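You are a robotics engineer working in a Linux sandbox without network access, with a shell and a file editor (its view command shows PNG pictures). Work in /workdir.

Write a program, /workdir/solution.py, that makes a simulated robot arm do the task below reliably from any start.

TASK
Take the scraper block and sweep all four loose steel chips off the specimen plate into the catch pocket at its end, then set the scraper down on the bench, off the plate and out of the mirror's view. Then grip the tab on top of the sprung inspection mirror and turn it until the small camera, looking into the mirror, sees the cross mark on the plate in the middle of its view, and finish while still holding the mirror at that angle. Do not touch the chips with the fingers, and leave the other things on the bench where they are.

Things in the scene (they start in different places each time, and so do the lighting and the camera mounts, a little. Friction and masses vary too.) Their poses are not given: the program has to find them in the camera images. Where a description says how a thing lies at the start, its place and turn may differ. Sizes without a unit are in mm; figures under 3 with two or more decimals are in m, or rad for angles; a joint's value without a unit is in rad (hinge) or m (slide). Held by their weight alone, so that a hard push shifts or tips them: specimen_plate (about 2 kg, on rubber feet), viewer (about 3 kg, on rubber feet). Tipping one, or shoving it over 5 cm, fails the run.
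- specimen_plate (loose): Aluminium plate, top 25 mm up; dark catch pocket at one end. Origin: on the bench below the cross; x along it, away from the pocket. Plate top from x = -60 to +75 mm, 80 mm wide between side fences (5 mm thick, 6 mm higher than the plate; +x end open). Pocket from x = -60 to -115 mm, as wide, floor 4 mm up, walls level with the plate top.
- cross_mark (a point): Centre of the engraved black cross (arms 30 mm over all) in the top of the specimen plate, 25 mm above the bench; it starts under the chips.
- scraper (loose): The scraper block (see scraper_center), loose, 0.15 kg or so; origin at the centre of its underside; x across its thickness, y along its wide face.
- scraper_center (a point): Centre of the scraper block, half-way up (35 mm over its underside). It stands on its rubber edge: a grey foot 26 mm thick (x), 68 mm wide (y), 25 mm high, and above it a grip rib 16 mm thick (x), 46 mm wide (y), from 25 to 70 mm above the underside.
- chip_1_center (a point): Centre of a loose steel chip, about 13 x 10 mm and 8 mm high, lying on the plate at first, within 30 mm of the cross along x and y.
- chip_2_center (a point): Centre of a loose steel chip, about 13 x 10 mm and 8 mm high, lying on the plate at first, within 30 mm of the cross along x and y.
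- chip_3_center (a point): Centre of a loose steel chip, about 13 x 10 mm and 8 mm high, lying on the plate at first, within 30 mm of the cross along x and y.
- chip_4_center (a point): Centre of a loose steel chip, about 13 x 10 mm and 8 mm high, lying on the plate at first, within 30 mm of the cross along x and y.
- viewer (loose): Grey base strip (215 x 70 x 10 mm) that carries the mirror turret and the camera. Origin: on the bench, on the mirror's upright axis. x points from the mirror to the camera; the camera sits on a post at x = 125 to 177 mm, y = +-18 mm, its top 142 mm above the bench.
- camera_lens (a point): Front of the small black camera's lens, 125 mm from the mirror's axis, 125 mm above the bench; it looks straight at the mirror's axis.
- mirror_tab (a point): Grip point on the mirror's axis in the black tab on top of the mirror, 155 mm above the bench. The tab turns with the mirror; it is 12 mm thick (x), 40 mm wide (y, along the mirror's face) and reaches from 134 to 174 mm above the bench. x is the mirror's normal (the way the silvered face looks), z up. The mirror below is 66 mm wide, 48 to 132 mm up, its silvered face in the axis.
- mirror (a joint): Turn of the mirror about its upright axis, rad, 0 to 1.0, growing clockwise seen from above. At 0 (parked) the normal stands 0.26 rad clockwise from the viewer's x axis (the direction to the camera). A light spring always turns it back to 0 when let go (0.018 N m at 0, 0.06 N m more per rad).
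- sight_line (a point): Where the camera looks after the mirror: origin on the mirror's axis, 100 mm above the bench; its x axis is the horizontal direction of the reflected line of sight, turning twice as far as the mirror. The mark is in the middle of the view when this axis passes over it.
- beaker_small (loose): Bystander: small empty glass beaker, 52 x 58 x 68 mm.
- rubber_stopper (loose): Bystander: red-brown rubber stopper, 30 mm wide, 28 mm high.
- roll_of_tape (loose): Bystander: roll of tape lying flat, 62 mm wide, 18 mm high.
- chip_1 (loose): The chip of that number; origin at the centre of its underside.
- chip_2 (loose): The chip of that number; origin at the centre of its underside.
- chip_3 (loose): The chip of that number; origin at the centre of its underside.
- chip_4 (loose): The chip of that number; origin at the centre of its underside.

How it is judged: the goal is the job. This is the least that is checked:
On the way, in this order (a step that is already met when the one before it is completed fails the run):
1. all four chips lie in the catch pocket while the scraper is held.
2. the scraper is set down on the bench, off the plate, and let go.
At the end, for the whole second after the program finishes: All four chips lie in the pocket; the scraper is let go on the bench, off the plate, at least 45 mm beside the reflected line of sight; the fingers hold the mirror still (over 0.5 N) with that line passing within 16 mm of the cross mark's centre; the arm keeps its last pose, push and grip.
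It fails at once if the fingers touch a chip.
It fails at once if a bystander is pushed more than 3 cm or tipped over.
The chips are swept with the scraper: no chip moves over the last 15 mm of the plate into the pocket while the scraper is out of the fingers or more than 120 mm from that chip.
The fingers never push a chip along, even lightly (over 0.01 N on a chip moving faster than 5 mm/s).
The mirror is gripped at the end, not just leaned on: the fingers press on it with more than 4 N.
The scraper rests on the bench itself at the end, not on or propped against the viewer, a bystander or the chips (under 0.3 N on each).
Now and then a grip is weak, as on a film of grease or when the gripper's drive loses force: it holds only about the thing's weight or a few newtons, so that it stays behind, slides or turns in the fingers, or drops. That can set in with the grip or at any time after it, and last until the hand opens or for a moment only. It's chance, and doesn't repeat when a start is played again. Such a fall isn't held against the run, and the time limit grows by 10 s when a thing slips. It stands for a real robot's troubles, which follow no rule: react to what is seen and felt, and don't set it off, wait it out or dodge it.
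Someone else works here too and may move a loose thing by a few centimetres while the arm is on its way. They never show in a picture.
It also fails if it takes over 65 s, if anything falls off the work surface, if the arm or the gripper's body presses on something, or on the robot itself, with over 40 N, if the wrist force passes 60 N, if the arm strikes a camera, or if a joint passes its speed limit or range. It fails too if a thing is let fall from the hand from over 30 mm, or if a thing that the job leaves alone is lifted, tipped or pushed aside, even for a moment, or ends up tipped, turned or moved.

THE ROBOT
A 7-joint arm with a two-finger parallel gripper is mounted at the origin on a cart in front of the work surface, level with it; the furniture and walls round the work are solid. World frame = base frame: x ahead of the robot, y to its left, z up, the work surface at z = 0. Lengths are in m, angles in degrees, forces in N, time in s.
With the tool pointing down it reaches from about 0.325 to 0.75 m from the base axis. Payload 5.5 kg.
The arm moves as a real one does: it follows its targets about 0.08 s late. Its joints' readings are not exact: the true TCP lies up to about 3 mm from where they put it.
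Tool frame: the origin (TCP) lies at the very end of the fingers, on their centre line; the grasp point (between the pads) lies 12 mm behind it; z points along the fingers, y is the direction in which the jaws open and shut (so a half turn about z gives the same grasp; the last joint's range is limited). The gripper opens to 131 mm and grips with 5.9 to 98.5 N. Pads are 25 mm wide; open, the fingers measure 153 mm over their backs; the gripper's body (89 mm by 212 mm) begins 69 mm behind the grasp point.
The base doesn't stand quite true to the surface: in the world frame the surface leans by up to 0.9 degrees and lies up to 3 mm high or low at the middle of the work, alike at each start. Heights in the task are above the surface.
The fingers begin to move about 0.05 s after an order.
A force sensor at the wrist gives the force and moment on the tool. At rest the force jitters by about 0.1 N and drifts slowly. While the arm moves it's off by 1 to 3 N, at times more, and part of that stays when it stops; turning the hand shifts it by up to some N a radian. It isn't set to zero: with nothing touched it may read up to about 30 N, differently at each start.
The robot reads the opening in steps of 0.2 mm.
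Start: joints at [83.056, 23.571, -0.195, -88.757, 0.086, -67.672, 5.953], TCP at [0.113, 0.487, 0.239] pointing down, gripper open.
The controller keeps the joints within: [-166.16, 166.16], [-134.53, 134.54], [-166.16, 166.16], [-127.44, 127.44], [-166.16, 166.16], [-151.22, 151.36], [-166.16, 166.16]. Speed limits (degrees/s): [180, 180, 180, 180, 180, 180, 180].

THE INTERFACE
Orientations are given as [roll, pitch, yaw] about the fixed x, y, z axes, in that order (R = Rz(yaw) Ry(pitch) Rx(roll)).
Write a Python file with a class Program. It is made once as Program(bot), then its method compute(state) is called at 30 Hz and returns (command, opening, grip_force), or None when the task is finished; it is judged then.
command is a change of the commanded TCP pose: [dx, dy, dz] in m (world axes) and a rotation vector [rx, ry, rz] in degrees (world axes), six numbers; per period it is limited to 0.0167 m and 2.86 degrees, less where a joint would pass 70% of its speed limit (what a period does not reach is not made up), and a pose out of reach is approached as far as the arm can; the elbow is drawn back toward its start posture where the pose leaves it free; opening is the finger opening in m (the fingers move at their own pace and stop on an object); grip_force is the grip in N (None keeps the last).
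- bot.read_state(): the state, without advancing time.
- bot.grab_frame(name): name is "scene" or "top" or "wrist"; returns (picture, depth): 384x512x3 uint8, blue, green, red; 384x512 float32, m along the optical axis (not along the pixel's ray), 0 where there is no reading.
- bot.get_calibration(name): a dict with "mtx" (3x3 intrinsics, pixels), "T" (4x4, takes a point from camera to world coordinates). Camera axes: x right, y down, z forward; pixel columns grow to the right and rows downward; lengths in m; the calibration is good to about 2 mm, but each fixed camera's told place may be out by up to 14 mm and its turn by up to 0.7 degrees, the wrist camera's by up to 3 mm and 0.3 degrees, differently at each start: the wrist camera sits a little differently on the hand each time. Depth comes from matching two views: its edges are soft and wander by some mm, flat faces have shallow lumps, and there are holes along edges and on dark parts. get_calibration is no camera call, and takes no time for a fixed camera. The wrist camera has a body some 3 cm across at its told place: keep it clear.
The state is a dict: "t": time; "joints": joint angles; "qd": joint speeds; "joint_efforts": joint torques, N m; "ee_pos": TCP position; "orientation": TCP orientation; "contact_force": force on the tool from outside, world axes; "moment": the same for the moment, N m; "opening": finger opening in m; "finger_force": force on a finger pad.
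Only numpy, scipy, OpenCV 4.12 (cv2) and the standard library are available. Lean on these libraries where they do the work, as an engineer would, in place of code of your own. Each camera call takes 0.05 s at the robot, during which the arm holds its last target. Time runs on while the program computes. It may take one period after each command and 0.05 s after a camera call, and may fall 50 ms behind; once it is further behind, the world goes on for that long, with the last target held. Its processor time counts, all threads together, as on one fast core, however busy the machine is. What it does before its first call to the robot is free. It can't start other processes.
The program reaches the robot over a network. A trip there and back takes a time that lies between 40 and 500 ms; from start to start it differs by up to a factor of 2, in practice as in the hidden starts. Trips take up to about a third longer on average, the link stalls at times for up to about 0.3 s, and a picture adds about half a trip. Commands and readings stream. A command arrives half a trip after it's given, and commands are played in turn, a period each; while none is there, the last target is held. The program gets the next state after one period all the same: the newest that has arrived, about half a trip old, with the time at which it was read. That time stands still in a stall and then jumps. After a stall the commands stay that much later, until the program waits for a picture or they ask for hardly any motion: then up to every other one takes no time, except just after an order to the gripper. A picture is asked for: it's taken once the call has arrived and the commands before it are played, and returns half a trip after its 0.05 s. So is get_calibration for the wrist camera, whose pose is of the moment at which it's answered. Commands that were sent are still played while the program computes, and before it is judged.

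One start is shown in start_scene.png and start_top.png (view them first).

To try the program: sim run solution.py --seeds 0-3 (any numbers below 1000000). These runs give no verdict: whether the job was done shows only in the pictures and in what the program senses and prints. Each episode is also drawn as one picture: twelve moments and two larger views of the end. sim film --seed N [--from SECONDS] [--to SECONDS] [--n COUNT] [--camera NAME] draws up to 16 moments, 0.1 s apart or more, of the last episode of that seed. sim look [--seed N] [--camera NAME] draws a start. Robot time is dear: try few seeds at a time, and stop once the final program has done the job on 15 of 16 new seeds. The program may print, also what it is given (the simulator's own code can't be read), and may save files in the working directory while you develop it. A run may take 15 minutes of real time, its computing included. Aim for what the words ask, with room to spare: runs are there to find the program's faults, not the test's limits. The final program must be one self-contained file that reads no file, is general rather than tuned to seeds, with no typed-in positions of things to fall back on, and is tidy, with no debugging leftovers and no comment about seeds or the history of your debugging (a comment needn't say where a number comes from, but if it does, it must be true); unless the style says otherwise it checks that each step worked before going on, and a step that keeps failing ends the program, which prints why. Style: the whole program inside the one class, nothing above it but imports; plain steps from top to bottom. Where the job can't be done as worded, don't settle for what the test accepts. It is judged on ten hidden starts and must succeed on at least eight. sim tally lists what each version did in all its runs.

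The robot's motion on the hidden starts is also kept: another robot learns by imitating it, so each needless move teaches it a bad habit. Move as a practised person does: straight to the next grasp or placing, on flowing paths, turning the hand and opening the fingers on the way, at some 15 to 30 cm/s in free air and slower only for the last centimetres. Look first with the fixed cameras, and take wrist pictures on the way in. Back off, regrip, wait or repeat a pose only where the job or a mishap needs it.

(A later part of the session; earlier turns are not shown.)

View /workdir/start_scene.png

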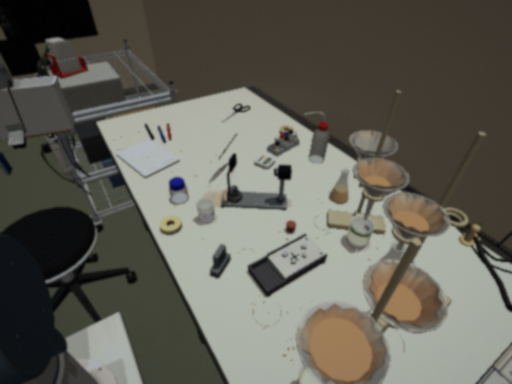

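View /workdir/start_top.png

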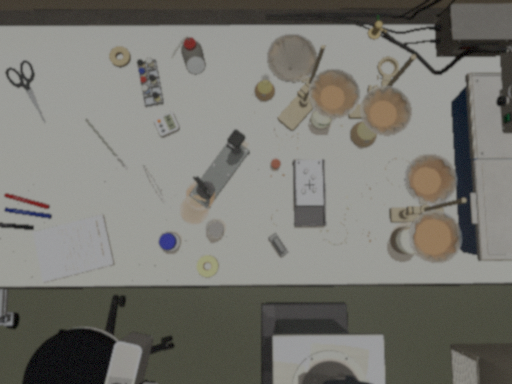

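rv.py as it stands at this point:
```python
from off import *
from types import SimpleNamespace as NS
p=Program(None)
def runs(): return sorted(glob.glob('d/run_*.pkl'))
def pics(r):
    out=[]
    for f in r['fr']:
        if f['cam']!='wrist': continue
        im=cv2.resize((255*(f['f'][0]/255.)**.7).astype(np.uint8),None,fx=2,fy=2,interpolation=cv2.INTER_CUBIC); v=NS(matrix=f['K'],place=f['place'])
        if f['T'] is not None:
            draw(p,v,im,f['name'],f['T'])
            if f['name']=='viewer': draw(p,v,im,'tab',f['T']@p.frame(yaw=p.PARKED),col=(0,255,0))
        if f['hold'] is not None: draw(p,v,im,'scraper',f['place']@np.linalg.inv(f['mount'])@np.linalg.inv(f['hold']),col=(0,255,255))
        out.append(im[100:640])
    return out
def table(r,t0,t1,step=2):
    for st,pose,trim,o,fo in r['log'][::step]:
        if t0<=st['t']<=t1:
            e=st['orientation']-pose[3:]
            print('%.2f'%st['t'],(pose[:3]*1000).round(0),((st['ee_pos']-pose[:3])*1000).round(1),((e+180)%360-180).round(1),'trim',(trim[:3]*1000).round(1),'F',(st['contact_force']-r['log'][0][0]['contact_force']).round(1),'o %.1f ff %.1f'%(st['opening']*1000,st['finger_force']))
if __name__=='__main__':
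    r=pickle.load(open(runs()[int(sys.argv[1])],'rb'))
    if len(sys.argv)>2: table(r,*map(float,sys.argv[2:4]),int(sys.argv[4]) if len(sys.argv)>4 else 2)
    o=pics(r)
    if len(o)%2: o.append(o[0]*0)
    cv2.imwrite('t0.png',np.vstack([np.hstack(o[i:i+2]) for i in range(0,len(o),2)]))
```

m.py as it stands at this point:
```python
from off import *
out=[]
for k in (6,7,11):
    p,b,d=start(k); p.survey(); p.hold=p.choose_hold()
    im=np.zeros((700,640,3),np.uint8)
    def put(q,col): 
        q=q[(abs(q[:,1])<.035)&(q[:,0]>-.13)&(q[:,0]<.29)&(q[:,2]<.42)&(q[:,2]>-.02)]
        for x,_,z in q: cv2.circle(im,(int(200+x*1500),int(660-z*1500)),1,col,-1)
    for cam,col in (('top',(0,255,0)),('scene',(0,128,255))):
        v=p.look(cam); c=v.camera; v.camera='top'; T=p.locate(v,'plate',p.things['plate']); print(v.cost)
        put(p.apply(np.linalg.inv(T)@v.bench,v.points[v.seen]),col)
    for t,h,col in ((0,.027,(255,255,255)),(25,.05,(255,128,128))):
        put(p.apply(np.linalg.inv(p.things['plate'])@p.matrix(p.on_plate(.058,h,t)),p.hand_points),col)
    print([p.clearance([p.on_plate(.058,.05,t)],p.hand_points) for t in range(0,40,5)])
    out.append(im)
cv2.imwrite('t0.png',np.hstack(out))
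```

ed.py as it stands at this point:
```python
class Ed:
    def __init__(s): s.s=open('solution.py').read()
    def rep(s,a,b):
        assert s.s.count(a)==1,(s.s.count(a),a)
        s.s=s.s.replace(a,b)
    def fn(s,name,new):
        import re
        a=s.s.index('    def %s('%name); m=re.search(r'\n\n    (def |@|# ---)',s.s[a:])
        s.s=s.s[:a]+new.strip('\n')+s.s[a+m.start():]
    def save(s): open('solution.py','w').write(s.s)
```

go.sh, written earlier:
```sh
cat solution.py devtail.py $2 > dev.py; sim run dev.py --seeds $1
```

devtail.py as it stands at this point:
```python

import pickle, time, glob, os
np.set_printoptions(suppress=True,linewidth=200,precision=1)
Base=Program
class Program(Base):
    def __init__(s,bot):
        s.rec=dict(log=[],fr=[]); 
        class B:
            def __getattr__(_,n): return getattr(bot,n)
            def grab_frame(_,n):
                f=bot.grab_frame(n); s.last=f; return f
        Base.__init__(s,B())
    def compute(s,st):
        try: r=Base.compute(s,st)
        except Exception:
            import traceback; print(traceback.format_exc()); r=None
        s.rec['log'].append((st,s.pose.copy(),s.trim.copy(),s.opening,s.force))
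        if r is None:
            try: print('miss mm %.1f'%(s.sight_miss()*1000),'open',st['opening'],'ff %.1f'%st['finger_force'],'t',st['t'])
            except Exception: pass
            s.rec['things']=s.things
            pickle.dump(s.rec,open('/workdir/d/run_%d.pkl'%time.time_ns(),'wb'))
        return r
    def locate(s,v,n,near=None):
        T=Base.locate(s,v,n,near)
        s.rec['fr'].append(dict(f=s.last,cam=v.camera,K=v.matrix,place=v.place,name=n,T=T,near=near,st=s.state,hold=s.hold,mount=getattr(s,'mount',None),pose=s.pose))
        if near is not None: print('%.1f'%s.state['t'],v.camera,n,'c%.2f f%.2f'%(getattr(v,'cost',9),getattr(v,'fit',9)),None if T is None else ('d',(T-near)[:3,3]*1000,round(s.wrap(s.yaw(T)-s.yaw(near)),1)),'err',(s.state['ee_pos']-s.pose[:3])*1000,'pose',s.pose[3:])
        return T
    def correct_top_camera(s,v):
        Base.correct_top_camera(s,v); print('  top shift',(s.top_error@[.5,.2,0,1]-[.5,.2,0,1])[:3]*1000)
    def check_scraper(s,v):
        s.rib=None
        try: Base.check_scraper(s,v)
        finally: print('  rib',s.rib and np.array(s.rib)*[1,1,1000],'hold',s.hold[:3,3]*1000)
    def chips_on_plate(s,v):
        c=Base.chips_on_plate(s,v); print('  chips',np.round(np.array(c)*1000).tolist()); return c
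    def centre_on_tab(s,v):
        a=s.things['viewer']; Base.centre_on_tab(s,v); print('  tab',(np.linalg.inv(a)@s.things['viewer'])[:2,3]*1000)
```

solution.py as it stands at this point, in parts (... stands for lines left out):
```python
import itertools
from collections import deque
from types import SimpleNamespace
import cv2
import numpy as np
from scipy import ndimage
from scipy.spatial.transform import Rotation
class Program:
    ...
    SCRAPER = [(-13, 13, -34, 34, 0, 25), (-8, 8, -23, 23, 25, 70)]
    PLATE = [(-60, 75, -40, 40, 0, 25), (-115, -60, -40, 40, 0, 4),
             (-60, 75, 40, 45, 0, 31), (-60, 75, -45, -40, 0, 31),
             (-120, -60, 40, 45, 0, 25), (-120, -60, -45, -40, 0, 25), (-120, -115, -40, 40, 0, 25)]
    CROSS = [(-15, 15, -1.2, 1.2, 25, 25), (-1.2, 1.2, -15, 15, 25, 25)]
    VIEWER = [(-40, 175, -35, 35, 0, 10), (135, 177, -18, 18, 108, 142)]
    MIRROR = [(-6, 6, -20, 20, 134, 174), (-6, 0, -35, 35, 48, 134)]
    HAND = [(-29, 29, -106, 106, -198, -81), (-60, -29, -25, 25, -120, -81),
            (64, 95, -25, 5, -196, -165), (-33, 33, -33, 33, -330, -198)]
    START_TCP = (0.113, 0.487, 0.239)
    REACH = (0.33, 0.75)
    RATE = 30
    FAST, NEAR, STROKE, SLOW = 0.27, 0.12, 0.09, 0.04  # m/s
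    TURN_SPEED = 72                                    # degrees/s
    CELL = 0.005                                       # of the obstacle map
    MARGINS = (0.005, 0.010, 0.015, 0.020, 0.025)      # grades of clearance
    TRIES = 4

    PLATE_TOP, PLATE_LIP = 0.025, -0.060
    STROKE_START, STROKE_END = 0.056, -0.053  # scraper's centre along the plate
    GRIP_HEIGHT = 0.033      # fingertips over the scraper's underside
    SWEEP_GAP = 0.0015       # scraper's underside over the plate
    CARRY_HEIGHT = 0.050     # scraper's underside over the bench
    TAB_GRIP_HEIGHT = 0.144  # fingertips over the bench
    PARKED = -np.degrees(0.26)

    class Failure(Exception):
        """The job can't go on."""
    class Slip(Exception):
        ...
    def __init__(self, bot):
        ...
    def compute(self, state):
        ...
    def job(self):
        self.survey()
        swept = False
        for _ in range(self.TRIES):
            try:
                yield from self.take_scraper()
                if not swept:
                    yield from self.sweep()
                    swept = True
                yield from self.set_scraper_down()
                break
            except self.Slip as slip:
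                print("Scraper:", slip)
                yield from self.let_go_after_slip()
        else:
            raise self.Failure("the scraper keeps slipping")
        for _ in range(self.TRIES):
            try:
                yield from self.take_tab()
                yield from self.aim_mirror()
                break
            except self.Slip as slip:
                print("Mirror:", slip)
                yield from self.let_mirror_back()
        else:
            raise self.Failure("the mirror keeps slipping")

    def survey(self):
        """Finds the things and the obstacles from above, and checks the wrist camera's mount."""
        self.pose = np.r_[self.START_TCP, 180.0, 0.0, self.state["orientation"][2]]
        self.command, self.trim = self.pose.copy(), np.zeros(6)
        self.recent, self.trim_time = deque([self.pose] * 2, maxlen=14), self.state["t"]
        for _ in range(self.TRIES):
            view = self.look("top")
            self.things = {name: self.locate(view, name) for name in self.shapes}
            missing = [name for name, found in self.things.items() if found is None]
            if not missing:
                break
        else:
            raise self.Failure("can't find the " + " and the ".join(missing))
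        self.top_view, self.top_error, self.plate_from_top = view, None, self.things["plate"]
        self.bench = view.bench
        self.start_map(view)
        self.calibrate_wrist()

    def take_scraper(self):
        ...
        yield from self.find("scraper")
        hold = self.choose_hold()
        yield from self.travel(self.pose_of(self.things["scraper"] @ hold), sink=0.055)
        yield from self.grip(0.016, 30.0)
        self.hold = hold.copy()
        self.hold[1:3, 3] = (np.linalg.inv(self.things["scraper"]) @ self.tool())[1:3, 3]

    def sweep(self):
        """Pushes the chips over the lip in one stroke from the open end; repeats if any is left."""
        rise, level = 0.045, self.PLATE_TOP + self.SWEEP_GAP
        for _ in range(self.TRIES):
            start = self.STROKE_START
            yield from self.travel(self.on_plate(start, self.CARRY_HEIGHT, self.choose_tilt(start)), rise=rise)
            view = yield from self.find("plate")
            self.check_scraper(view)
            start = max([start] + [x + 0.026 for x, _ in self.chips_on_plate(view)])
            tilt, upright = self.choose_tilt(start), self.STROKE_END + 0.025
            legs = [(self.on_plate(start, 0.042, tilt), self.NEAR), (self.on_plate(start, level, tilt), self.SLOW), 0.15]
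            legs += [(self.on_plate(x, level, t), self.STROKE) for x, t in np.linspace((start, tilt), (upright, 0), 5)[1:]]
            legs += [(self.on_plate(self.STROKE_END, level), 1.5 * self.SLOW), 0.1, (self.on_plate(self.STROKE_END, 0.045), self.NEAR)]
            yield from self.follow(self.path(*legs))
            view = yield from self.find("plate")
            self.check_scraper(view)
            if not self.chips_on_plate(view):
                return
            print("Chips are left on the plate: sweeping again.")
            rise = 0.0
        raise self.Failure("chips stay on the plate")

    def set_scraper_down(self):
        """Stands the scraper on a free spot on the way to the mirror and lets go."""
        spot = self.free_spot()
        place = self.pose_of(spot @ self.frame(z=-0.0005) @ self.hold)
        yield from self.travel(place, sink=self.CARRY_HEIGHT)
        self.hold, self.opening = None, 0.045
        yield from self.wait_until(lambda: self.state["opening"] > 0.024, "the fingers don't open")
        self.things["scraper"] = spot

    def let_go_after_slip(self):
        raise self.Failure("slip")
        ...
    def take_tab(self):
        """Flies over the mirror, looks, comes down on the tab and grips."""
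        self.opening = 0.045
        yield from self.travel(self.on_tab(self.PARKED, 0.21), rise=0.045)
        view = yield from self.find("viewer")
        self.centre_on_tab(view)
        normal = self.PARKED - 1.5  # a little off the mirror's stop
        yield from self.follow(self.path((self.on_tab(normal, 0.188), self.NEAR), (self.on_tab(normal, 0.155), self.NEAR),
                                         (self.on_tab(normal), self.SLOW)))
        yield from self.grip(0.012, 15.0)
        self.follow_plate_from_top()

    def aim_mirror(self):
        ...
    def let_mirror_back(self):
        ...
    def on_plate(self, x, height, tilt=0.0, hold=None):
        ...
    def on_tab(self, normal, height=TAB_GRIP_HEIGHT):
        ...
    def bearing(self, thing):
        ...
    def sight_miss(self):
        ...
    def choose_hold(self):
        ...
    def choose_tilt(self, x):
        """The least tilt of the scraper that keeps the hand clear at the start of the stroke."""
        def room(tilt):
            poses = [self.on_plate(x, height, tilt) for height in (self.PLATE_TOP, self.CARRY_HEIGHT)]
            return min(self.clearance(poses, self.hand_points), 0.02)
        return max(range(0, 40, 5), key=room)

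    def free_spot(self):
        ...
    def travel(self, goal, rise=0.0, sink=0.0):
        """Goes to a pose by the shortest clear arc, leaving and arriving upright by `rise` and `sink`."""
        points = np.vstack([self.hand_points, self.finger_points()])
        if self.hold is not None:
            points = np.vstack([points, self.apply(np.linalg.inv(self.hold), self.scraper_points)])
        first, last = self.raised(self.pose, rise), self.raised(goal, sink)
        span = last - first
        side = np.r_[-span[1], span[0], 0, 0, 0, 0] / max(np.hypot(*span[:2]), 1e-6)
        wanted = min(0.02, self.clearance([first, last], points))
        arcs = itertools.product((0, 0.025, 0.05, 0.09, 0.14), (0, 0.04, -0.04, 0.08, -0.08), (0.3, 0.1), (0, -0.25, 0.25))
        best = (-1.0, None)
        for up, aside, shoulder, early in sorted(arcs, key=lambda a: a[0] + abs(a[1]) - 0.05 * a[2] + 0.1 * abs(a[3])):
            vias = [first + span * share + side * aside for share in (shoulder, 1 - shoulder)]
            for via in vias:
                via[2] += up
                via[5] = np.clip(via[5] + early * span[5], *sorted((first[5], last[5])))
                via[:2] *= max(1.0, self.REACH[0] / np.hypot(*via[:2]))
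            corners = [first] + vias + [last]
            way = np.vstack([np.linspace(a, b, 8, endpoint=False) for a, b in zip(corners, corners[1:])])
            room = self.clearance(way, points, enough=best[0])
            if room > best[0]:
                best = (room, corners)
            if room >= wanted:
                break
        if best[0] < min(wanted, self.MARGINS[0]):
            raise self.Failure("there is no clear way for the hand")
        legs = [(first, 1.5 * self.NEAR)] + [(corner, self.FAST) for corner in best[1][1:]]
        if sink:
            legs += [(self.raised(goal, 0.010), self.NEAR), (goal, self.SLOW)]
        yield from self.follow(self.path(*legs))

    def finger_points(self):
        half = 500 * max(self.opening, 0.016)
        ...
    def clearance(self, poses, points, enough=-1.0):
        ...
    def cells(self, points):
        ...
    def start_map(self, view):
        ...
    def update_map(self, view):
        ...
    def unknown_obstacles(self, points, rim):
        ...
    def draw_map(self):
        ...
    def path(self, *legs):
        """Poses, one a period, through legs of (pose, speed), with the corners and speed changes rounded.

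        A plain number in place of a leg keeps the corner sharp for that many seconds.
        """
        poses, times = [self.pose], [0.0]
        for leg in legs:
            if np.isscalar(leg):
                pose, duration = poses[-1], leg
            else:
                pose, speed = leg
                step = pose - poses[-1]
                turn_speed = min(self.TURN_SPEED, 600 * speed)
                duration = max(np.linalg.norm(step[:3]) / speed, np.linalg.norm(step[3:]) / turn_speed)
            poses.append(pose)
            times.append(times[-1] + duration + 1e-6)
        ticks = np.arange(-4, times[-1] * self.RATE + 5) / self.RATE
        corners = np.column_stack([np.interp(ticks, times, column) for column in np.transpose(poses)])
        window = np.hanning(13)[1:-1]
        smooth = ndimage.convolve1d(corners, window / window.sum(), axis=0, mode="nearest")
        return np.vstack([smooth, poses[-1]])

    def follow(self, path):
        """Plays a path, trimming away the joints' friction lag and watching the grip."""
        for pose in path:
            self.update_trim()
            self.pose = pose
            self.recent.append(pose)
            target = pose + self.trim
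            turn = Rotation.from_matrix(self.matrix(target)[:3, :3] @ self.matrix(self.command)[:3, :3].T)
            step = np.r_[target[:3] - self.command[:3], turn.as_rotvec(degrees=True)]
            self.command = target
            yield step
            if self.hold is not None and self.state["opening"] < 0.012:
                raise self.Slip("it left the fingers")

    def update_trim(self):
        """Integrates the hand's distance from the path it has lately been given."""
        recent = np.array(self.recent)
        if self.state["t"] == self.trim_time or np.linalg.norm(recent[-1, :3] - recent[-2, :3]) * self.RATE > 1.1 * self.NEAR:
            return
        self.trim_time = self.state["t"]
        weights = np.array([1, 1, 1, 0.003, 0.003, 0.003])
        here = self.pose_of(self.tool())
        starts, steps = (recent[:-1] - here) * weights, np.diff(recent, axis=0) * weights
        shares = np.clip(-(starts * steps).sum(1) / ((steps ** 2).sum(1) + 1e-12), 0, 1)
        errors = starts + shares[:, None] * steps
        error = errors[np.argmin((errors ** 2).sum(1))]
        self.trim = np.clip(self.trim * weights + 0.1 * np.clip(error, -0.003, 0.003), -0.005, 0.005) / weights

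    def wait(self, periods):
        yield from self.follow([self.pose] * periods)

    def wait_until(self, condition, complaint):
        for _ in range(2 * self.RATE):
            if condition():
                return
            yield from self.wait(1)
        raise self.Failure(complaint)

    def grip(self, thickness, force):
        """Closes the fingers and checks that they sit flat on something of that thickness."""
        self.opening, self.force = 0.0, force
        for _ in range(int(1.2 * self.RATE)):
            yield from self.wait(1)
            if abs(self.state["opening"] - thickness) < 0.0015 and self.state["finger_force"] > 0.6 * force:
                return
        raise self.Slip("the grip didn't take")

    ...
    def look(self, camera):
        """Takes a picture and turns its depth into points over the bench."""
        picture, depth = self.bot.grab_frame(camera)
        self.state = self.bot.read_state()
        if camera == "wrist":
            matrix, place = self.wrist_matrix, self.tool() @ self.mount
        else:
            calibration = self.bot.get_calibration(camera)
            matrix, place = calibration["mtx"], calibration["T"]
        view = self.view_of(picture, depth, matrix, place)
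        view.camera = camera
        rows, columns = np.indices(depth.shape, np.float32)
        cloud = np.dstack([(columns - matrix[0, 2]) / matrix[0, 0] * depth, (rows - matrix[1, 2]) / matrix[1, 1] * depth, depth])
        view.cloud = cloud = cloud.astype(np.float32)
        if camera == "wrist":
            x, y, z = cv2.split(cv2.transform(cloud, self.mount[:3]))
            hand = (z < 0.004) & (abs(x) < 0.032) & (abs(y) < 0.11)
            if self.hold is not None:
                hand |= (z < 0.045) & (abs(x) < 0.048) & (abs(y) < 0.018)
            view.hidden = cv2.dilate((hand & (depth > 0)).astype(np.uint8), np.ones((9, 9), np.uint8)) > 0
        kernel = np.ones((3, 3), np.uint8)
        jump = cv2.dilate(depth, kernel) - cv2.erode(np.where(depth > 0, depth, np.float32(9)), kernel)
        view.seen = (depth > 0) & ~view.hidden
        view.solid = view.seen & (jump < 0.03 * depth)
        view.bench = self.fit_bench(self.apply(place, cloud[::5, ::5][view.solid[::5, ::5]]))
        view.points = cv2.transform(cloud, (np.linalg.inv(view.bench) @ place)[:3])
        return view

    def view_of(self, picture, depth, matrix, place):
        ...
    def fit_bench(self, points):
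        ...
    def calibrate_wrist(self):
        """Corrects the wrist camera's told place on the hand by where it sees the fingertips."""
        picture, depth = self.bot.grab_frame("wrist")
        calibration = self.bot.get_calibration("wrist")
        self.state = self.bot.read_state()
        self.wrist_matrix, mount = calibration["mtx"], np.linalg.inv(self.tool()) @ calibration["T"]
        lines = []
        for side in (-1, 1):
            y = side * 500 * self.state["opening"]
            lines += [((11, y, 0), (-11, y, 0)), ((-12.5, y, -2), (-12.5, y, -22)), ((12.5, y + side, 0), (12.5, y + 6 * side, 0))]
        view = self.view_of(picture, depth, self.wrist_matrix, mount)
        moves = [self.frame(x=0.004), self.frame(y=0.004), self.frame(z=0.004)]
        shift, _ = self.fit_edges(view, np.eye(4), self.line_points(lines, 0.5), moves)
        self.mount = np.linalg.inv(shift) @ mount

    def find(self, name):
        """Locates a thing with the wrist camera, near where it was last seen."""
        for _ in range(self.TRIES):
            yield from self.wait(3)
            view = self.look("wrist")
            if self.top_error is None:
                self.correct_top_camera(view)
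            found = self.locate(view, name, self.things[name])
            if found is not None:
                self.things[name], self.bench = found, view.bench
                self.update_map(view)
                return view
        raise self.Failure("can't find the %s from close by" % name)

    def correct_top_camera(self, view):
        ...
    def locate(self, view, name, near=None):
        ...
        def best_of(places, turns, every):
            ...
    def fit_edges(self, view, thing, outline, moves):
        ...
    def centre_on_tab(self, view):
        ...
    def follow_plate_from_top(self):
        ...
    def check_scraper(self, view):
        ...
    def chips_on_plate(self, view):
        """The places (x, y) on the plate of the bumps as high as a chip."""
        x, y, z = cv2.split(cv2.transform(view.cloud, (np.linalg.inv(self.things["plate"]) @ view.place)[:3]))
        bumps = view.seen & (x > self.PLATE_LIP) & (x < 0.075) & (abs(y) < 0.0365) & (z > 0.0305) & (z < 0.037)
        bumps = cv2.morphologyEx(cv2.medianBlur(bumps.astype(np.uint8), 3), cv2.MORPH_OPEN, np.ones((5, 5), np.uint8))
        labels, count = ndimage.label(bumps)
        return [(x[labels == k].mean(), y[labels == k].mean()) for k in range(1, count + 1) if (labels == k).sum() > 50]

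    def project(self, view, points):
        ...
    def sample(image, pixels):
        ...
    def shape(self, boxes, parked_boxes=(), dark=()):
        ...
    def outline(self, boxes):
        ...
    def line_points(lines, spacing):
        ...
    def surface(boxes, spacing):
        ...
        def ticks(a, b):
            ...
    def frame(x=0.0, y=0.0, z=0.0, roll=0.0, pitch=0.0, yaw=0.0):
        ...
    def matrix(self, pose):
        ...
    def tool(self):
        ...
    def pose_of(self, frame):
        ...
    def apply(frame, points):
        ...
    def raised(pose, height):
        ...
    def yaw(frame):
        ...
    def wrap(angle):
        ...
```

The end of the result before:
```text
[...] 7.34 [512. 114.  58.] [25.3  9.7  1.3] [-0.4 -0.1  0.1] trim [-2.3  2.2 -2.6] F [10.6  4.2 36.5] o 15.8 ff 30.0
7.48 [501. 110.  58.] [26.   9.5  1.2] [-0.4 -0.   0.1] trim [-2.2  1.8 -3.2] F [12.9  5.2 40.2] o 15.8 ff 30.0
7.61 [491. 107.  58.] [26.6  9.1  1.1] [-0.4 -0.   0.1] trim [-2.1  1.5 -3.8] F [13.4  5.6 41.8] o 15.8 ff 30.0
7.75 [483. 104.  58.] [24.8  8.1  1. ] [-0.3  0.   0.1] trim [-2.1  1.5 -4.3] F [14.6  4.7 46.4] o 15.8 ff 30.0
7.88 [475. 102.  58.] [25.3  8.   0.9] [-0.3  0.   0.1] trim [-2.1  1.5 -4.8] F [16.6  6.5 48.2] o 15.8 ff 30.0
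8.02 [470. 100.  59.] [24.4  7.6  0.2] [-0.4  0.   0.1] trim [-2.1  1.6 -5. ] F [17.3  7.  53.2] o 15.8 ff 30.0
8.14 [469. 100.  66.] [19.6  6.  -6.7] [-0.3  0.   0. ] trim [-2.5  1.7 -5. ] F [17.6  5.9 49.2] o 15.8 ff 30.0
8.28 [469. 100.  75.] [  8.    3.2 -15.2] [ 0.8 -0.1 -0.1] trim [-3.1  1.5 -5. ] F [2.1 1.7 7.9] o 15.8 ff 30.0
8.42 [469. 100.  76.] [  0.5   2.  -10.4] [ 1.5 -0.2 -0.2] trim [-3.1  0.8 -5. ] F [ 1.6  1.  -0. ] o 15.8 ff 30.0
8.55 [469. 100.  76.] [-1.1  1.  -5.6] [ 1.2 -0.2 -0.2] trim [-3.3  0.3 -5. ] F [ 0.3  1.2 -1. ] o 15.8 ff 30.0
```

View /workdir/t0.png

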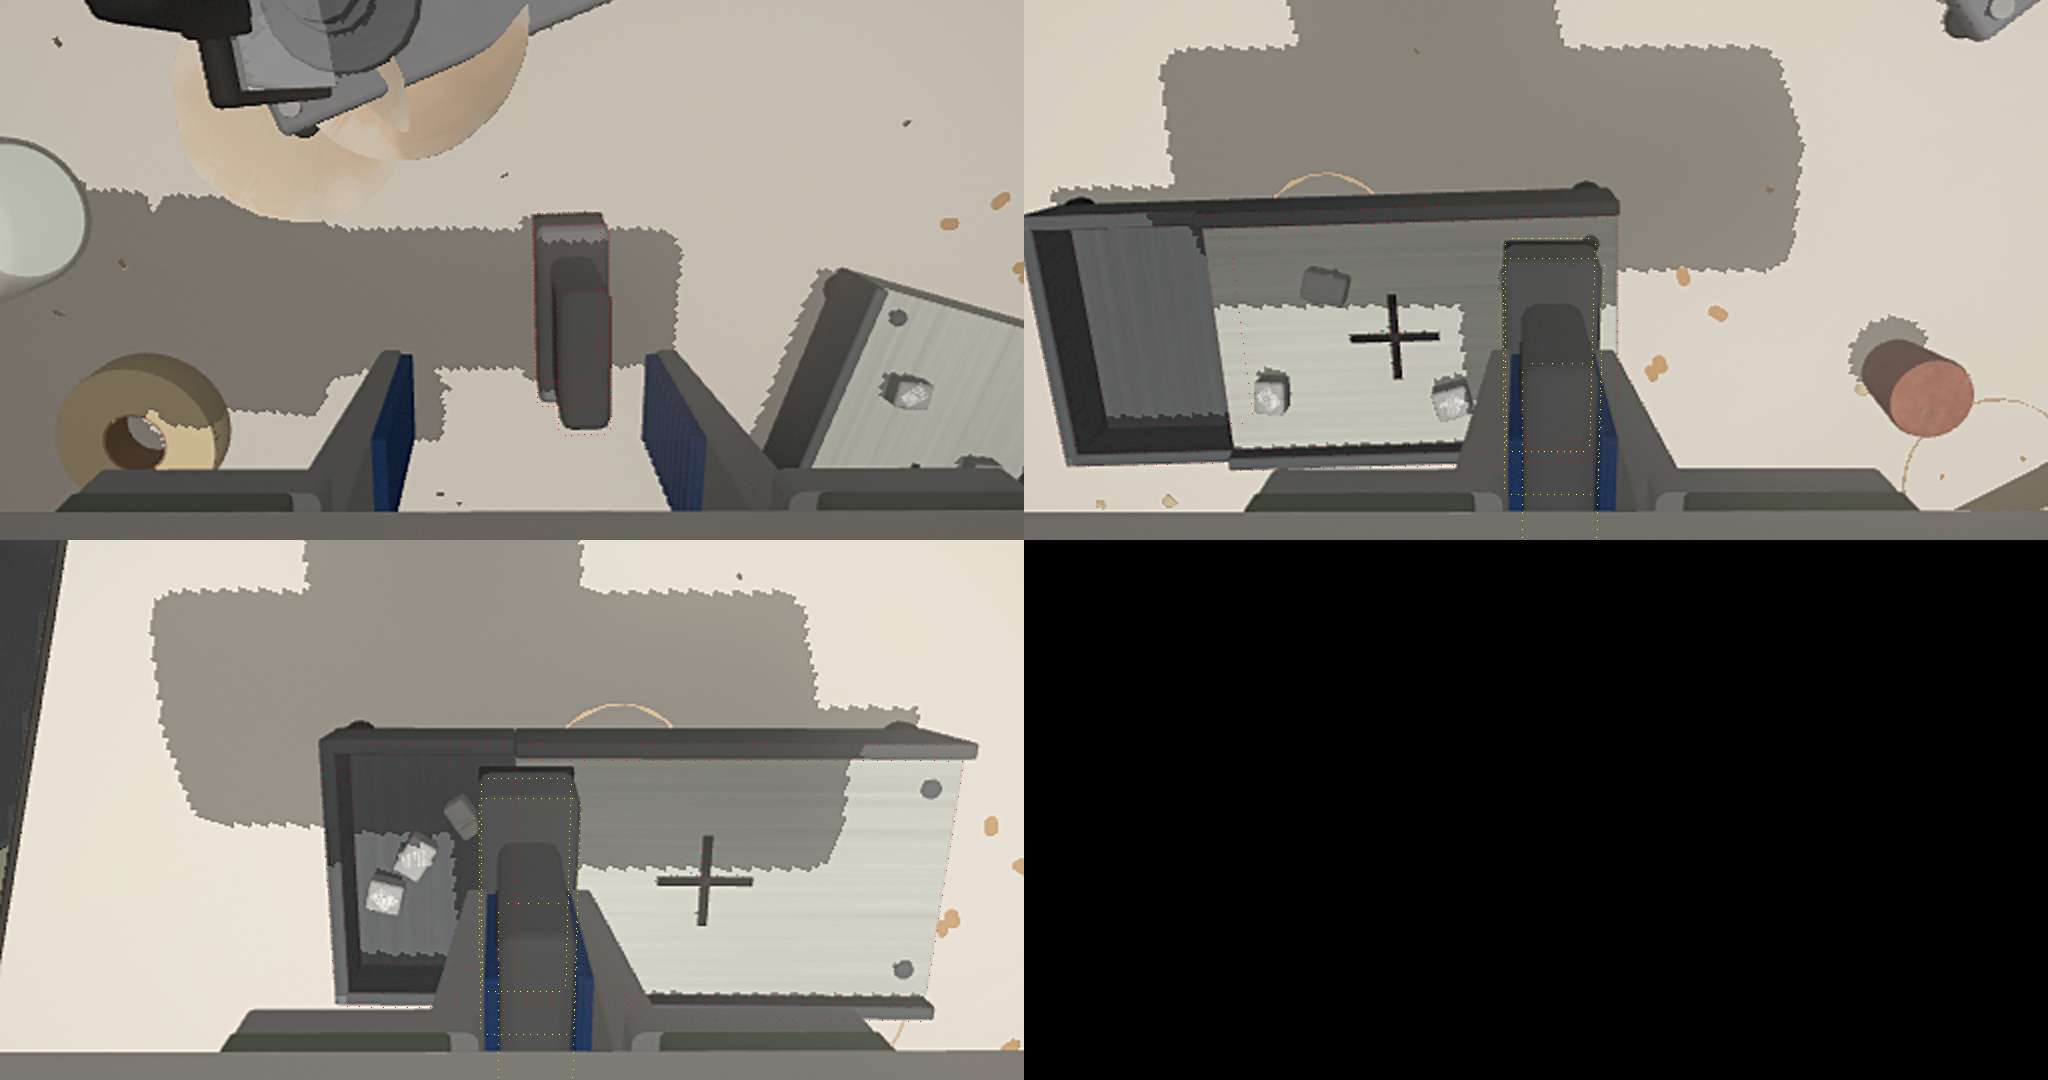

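```bash
cd /workdir; cat > m.py <<'E'
from rv import *
def rect(im,K,place,T,z=.025,s=4000,x0=-.13,x1=.09):
    u,v=np.meshgrid(np.arange(int((x1-x0)*s)),np.arange(int(.11*s))); P=np.stack([x0+u/s,.055-v/s,0*u+z],-1).reshape(-1,3)
    px,_=p.project(NS(matrix=K,place=place),p.apply(T,P)); r=cv2.remap(im,px.reshape(*u.shape,2).astype('f'),None,cv2.INTER_CUBIC)
    r=(255*(r/r.max())**.8).astype(np.uint8)
    for x in (-115,-60,-30,0,30,75): cv2.line(r,(int((x/1000-x0)*s),0),(int((x/1000-x0)*s),999),(0,0,255))
    for y in (-40,-30,30,40): cv2.line(r,(0,int((.055-y/1000)*s)),(2000,int((.055-y/1000)*s)),(0,0,255))
    return r
r=pickle.load(open(runs()[-1],'rb'))
a=np.hstack([rect(f['f'][0],f['K'],f['place'],f['T']) for f in r['fr'][-2:]])
o=[]
for k in range(12):
    q,b,d=start(k); v=q.look('top'); T=q.locate(v,'plate'); o.append(rect(d['top'][0],v.matrix,v.place,T,s=2750,x0=-.075,x1=.085+1e-6))
cv2.imwrite('t0.png',np.vstack([a]+[np.hstack(o[i:i+4]) for i in (0,4,8)]))
E
python3 m.py
```

View /workdir/t0.png

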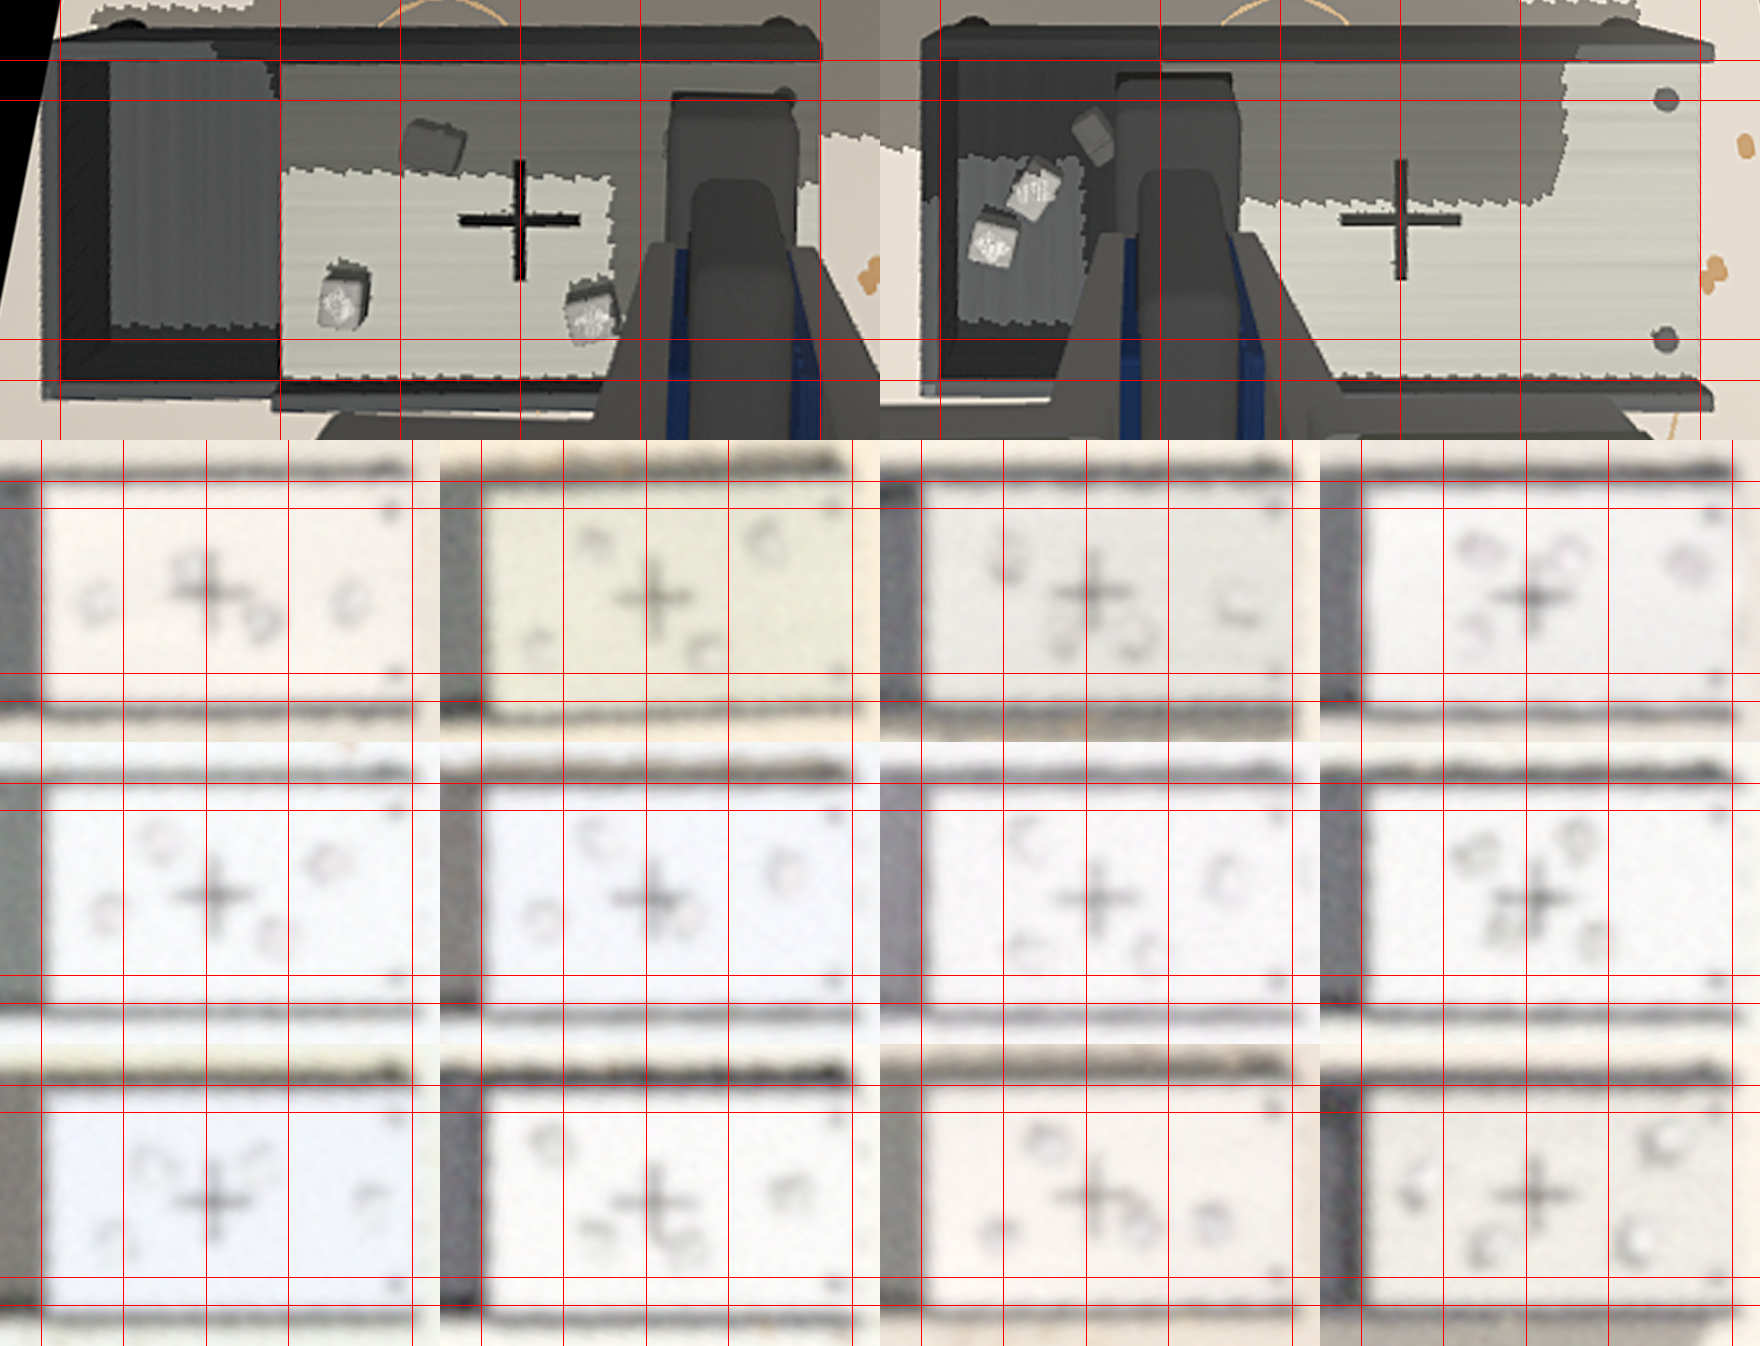

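```bash
cd /workdir; python3 - <<'E'
from ed import Ed
e=Ed()
e.rep("0.056, -0.053","0.086, -0.053")
e.rep("SWEEP_GAP = 0.0015 ","SWEEP_GAP = 0.0025 ")
e.fn('sweep','''
    def sweep(self):
        """Pushes the chips over the lip in one stroke from behind the last; repeats if any is left."""
        rise, level = 0.045, self.PLATE_TOP + self.SWEEP_GAP
        for _ in range(self.TRIES):
            # Look from the open end, or from over the cross if the hand has little room there.
            x = self.STROKE_START if self.choose_tilt(self.STROKE_START) <= 25 else 0.0
            yield from self.travel(self.on_plate(x, self.CARRY_HEIGHT, self.choose_tilt(x)), rise=rise)
            view = yield from self.find("plate")
            self.check_scraper(view)
            starts = [chip + 0.030 for chip in self.chips_on_plate(view)]
            if len(starts) < 4:  # one may be hidden behind the scraper
                starts.append(min(x + 0.06, self.STROKE_START))
            start, upright = max(starts + [0.02]), self.STROKE_END + 0.025
            tilt = self.choose_tilt(start)
            legs = [(self.on_plate(start, 0.044, tilt), self.NEAR), (self.on_plate(start, level, tilt), self.SLOW), 0.15]
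            legs += [(self.on_plate(x, level, t), self.STROKE) for x, t in np.linspace((start, tilt), (upright, 0), 5)[1:]]
            legs += [(self.on_plate(self.STROKE_END, level), 1.5 * self.SLOW), 0.15,
                     (self.on_plate(self.STROKE_END, 0.045), 1.5 * self.SLOW)]
            yield from self.follow(self.path(*legs))
            view = yield from self.find("plate")
            self.check_scraper(view)
            if not self.chips_on_plate(view):
                return
            print("Chips are left on the plate: sweeping again.")
            rise = 0.0
        raise self.Failure("chips stay on the plate")
''')
e.rep("range(0, 40, 5)","range(0, 45, 5)")
e.rep('''        """The places (x, y) on the plate of''','''        """How far along the plate lie''')
e.rep("[(x[labels == k].mean(), y[labels == k].mean()) for k","[x[labels == k].mean() for k")
e.rep("z=-0.0005","z=0.0")
e.rep('''            legs += [(self.raised(goal, 0.010), self.NEAR), (goal, self.SLOW)]
''','''            legs += [(self.raised(goal, 0.010), self.NEAR), (goal, self.SLOW)]
        else:
            approach = goal - legs[-2][0]
            legs[-1:] = [(goal - approach * min(1.0, 0.012 / (np.linalg.norm(approach[:3]) + 1e-9)), self.FAST), (goal, 0.08)]
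''')
e.rep("ticks = np.arange(-4, times[-1] * self.RATE + 5)","ticks = np.arange(-4, times[-1] * self.RATE + 6)")
e.rep("np.hanning(13)","np.hanning(15)")
e.fn('update_trim','''
    def update_trim(self):
        """In slow motion, works off the hand's distance from its recent path, but yields to contact."""
        weights = np.array([1, 1, 1, 0.003, 0.003, 0.003])
        recent = np.array(self.recent) * weights
        steps = np.diff(recent, axis=0)
        if self.state["t"] == self.trim_time or np.linalg.norm(steps[-8:], axis=1).max() * self.RATE > 1.2 * self.NEAR:
            return
        self.trim_time = self.state["t"]
        starts = recent[:-1] - self.pose_of(self.tool()) * weights
        shares = np.clip(-(starts * steps).sum(1) / ((steps ** 2).sum(1) + 1e-12), 0, 1)
        errors = starts + shares[:, None] * steps
        change = 0.08 * np.clip(errors[np.argmin((errors ** 2).sum(1))], -0.003, 0.003)
        push = self.state["contact_force"] - self.force_at_rest
        size = np.linalg.norm(push)
        if size > 4:
            change[:3] += push / size * (2e-5 * min(size - 3, 20) - change[:3] @ push / size)
        self.trim = np.clip(self.trim * weights + change, -0.006, 0.006) / weights
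''')
e.rep('''deque([self.pose] * 2, maxlen=14), self.state["t"]
''','''deque([self.pose] * 2, maxlen=14), self.state["t"]
        self.force_at_rest = self.state["contact_force"]
''')
e.rep('''        picture, depth = self.bot.grab_frame(camera)
        self.state = self.bot.read_state()
        if camera == "wrist":
            matrix, place = self.wrist_matrix, self.tool() @ self.mount
        else:
            calibration = self.bot.get_calibration(camera)
            matrix, place = calibration["mtx"], calibration["T"]
''','''        for _ in range(self.TRIES):
            calibration = self.bot.get_calibration(camera)
            matrix, place = calibration["mtx"], calibration["T"]
            picture, depth = self.bot.grab_frame(camera)
            self.state = self.bot.read_state()
            if camera != "wrist":
                break
            before, after = self.pose_of(place @ np.linalg.inv(self.told_mount)), self.pose_of(self.tool())
            place = self.matrix((before + after) / 2) @ self.mount
            self.moved = (after - before)
            if np.linalg.norm((after - before)[:3]) < 0.002:  # the hand had come to rest
                break
''')
e.rep("self.wrist_matrix, mount = calibration[\"mtx\"], np.linalg.inv(self.tool()) @ calibration[\"T\"]","self.told_mount = np.linalg.inv(self.tool()) @ calibration[\"T\"]")
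e.rep("self.wrist_matrix, mount)","calibration[\"mtx\"], self.told_mount)")
e.rep("np.linalg.inv(shift) @ mount","np.linalg.inv(shift) @ self.told_mount")
e.rep('''            yield from self.wait(3)
            view = self.look("wrist")
''','''            yield from self.wait(1)
            view = self.look("wrist")
            self.force_at_rest = self.state["contact_force"]
''')
e.rep("self.follow(self.path((self.on_tab(normal, 0.188), self.NEAR), (self.on_tab(normal, 0.155), self.NEAR),","self.follow(self.path((self.on_tab(normal, 0.188), self.NEAR), (self.on_tab(normal, 0.158), self.NEAR),")
e.save()
E
sed -i "s/'pose',s.pose\[3:\])/'mv',s.moved[:3]*1000,'pose',s.pose[3:])/" devtail.py
sh go.sh 1; python3 rv.py -1 2 30 4
```

View /workdir/t0.png

```text
seed 1: ran (6.38 s, 0.38 s of it while the program computed)
  peaks (forces smoothed over 0.04 s; joint_speed as a share of its limit): {'wrist_N': 5.65, 'joint_speed': 0.34}
  printed:
      top shift [  5.  -19.9   8.5]
    3.0 wrist scraper c0.17 f0.62 ('d', array([ 3.2,  4.5, -0. ]), np.float64(2.1)) err [0.6 2.4 0.7] mv [-0.2  0.8 -0.5] pose [181.    0.4  34. ]
    Scraper: it left the fingers
    Stopped: slip
    miss mm -144.4 open 0.0062699999999999995 ff 0.0 t 5.025
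seed 1 drawn, picture: /workdir/pics/film_15_1.png
1 run
2.05 [415. 322. 131.] [-36.4  18.7  15.8] [-0.1 -0.2  3.9] trim [0.9 1.3 1.2] F [-1.1  0.5  0.5] o 60.1 ff 0.0
2.18 [445. 306. 121.] [-35.3  16.6  16.3] [-0.3 -0.2  3.7] trim [0.9 1.3 1.2] F [ 1.   1.6 -0.7] o 60.1 ff 0.0
2.32 [473. 290. 110.] [-33.1  14.2  16. ] [-0.4 -0.2  3.4] trim [0.9 1.3 1.2] F [1.1 0.3 0.9] o 60.1 ff 0.0
2.44 [492. 280. 104.] [-24.2  10.4  12.6] [-0.3 -0.3  2.5] trim [0.9 1.3 1.2] F [-1.4 -1.4  0.1] o 60.1 ff 0.0
2.58 [499. 276. 101.] [-8.6  1.5  5.9] [-0.1 -0.3  0.6] trim [0.9 1.3 1.2] F [ 0.4  0.8 -1. ] o 60.1 ff 0.0
2.71 [500. 276. 101.] [ 0.  -1.8  2.2] [-0.1 -0.3 -0.2] trim [0.9 1.5 1.1] F [-0.  -1.5  0.2] o 60.1 ff 0.0
3.09 [500. 275. 100.] [0.3 2.8 1.5] [ 0.  -0.2 -0.1] trim [0.6 1.2 0.7] F [-1.1 -0.  -0.2] o 60.1 ff 0.0
3.23 [503. 269.  93.] [-2.   8.3  8.7] [ 0.2 -0.2 -0.9] trim [0.2 0.7 0.5] F [-0.5  0.2 -0.2] o 60.1 ff 0.0
3.36 [506. 263.  78.] [-1.  11.  19.8] [ 0.3 -0.4 -1.2] trim [-0.6  0.3  0.3] F [-2.2  0.4  0.9] o 60.1 ff 0.0
3.48 [507. 262.  62.] [ 0.1  2.6 21.5] [ 0.1 -0.1 -0.6] trim [-1.3  0.1  0.3] F [ 0.2 -0.6 -0.4] o 60.1 ff 0.0
3.63 [507. 262.  48.] [-0.7 -0.8 15.3] [ 0.   0.2 -0.2] trim [-1.3  0.4  0.2] F [-0.2 -0.5 -1.7] o 60.1 ff 0.0
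3.76 [507. 262.  39.] [-1.4  0.4 10.1] [0.1 0.2 0. ] trim [-0.9  0.3  0.2] F [ 0.   0.3 -1.1] o 60.1 ff 0.0
3.89 [507. 262.  35.] [-1.1  0.5  4.7] [0.  0.1 0.2] trim [-0.5  0.2  0.2] F [-1.2 -0.4 -0.4] o 60.1 ff 0.0
4.03 [507. 262.  34.] [-0.2  0.2  1.4] [-0.  -0.   0.1] trim [-0.3  0.1  0.2] F [-0.9  0.2 -0.3] o 60.1 ff 0.0
4.16 [507. 262.  34.] [0.2 0.1 0.1] [-0. -0.  0.] trim [-0.3  0.   0.2] F [-0.8 -0.  -0. ] o 60.1 ff 0.0
4.29 [507. 262.  34.] [-0.1 -0.1 -0.7] [-0.  0. -0.] trim [-0.4  0.   0.4] F [-0.7  0.1 -0. ] o 53.5 ff 0.0
4.42 [507. 262.  34.] [-0.5 -0.3 -1.4] [ 0.   0.1 -0. ] trim [-0.3  0.1  0.7] F [-0.9 -0.4  0.2] o 24.9 ff 0.0
4.56 [507. 262.  37.] [-0.5 -0.6 -5.2] [-0.   0.1 -0. ] trim [-0.1  0.3  0.9] F [-1.3 -0.4  5.7] o 15.8 ff 29.9
4.69 [507. 261.  52.] [ -1.   -0.1 -19.5] [ 0.   0.1 -0.1] trim [0.1 0.5 1.3] F [-0.5 -0.9 -3. ] o 16.0 ff 9.5
4.83 [509. 258.  71.] [ -5.4   1.6 -24.2] [ 0.   0.4 -1.9] trim [0.1 0.5 1.3] F [-1.1 -0.5 -1.2] o 16.0 ff 4.7
4.97 [518. 246.  78.] [-9.6 13.7 -9.2] [-0.  -0.1 -6.9] trim [0.1 0.5 1.3] F [-1.7 -0.9  1.4] o 15.8 ff 4.7
```

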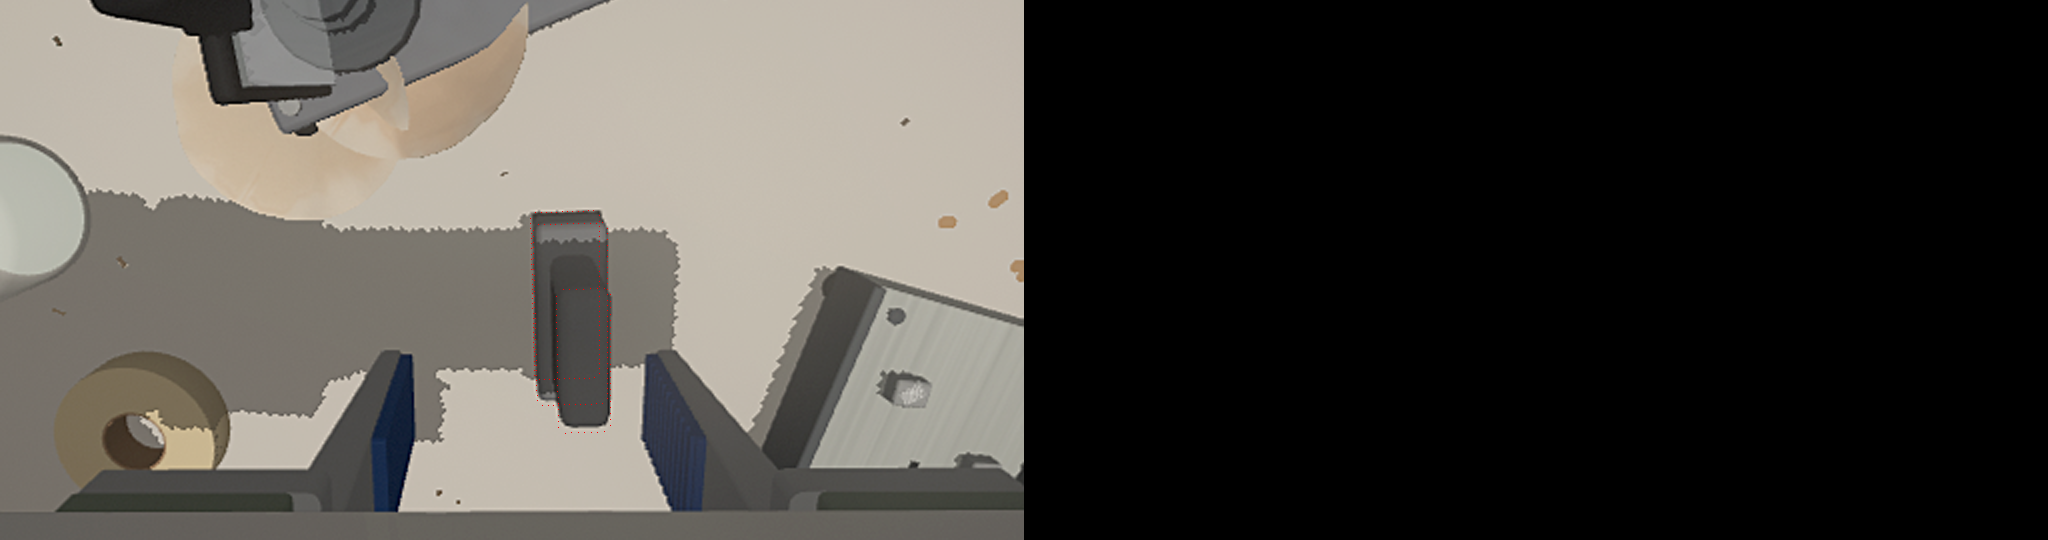

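```bash
cd /workdir; python3 rv.py -1 4.4 30 1; sim film --seed 1 --from 4.5 --to 6.3 --n 8 --camera wrist
```

```text
4.40 [507. 262.  34.] [-0.4 -0.3 -1.2] [ 0.   0.1 -0. ] trim [-0.3  0.1  0.6] F [-1.   0.1  0.4] o 30.7 ff 0.0
4.42 [507. 262.  34.] [-0.5 -0.3 -1.4] [ 0.   0.1 -0. ] trim [-0.3  0.1  0.7] F [-0.9 -0.4  0.2] o 24.9 ff 0.0
4.47 [507. 262.  34.] [-0.5 -0.6 -1.8] [-0.   0.1 -0. ] trim [-0.2  0.2  0.8] F [ 0.6 -1.5  1.5] o 15.8 ff 30.6
4.49 [507. 262.  34.] [-0.6 -0.6 -2.5] [-0.   0.1 -0. ] trim [-0.2  0.2  0.9] F [-0.5 -0.   3.9] o 15.8 ff 29.9
4.53 [507. 262.  36.] [-0.5 -0.6 -3.5] [-0.   0.1 -0. ] trim [-0.2  0.3  0.9] F [-1.1 -0.1  4.1] o 15.8 ff 29.9
4.56 [507. 262.  37.] [-0.5 -0.6 -5.2] [-0.   0.1 -0. ] trim [-0.1  0.3  0.9] F [-1.3 -0.4  5.7] o 15.8 ff 29.9
4.60 [507. 262.  40.] [-0.5 -0.5 -7.8] [-0.   0.2 -0. ] trim [-0.1  0.4  1. ] F [-1.3 -0.4  5.2] o 15.8 ff 29.9
4.62 [507. 262.  43.] [ -0.5  -0.6 -11.2] [-0.   0.1 -0. ] trim [-0.   0.4  1.1] F [-0.4 -0.5  0.6] o 15.8 ff 29.9
4.67 [507. 262.  48.] [ -0.8  -0.4 -15.2] [ 0.   0.1 -0.1] trim [0.  0.4 1.2] F [-1.1 -0.6 -2.9] o 15.8 ff 22.5
4.69 [507. 261.  52.] [ -1.   -0.1 -19.5] [ 0.   0.1 -0.1] trim [0.1 0.5 1.3] F [-0.5 -0.9 -3. ] o 16.0 ff 9.5
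4.72 [507. 261.  57.] [ -1.1   0.2 -22.7] [ 0.   0.1 -0.2] trim [0.1 0.5 1.3] F [ 0.3 -0.5 -1.4] o 16.0 ff 5.6
4.76 [507. 261.  62.] [ -1.8   0.5 -24.8] [ 0.   0.2 -0.5] trim [0.1 0.5 1.3] F [ 0.5 -0.7 -1.3] o 16.0 ff 4.9
4.80 [508. 260.  67.] [ -3.5   0.7 -24.8] [ 0.   0.3 -1.1] trim [0.1 0.5 1.3] F [-0.5 -0.4 -0.7] o 16.0 ff 4.8
4.83 [509. 258.  71.] [ -5.4   1.6 -24.2] [ 0.   0.4 -1.9] trim [0.1 0.5 1.3] F [-1.1 -0.5 -1.2] o 16.0 ff 4.7
4.87 [511. 256.  74.] [ -7.    3.6 -21.9] [ 0.   0.4 -3.1] trim [0.1 0.5 1.3] F [-1.4  0.  -1.3] o 16.0 ff 4.7
4.89 [513. 253.  76.] [ -8.4   6.6 -19.7] [ 0.   0.3 -4.5] trim [0.1 0.5 1.3] F [-1.4 -0.1 -1.5] o 16.0 ff 4.7
4.92 [515. 250.  78.] [ -9.3  10.3 -15.2] [ 0.   0.2 -5.8] trim [0.1 0.5 1.3] F [-2.1  0.9 -1.2] o 16.0 ff 4.7
4.97 [518. 246.  78.] [-9.6 13.7 -9.2] [-0.  -0.1 -6.9] trim [0.1 0.5 1.3] F [-1.7 -0.9  1.4] o 15.8 ff 4.7
4.98 [520. 242.  79.] [-11.4  17.3  -7.2] [-0.  -0.1 -8.7] trim [0.1 0.5 1.3] F [-2.2 -0.1  3.1] o 14.8 ff 0.8
5.03 [520. 242.  79.] [-8.9 15.2 -2.6] [-0.1 -0.2 -7.1] trim [0.1 0.5 1.3] F [-1.2 -0.2  1.7] o 6.3 ff 0.0
picture: /workdir/pics/part_0_1.png
```

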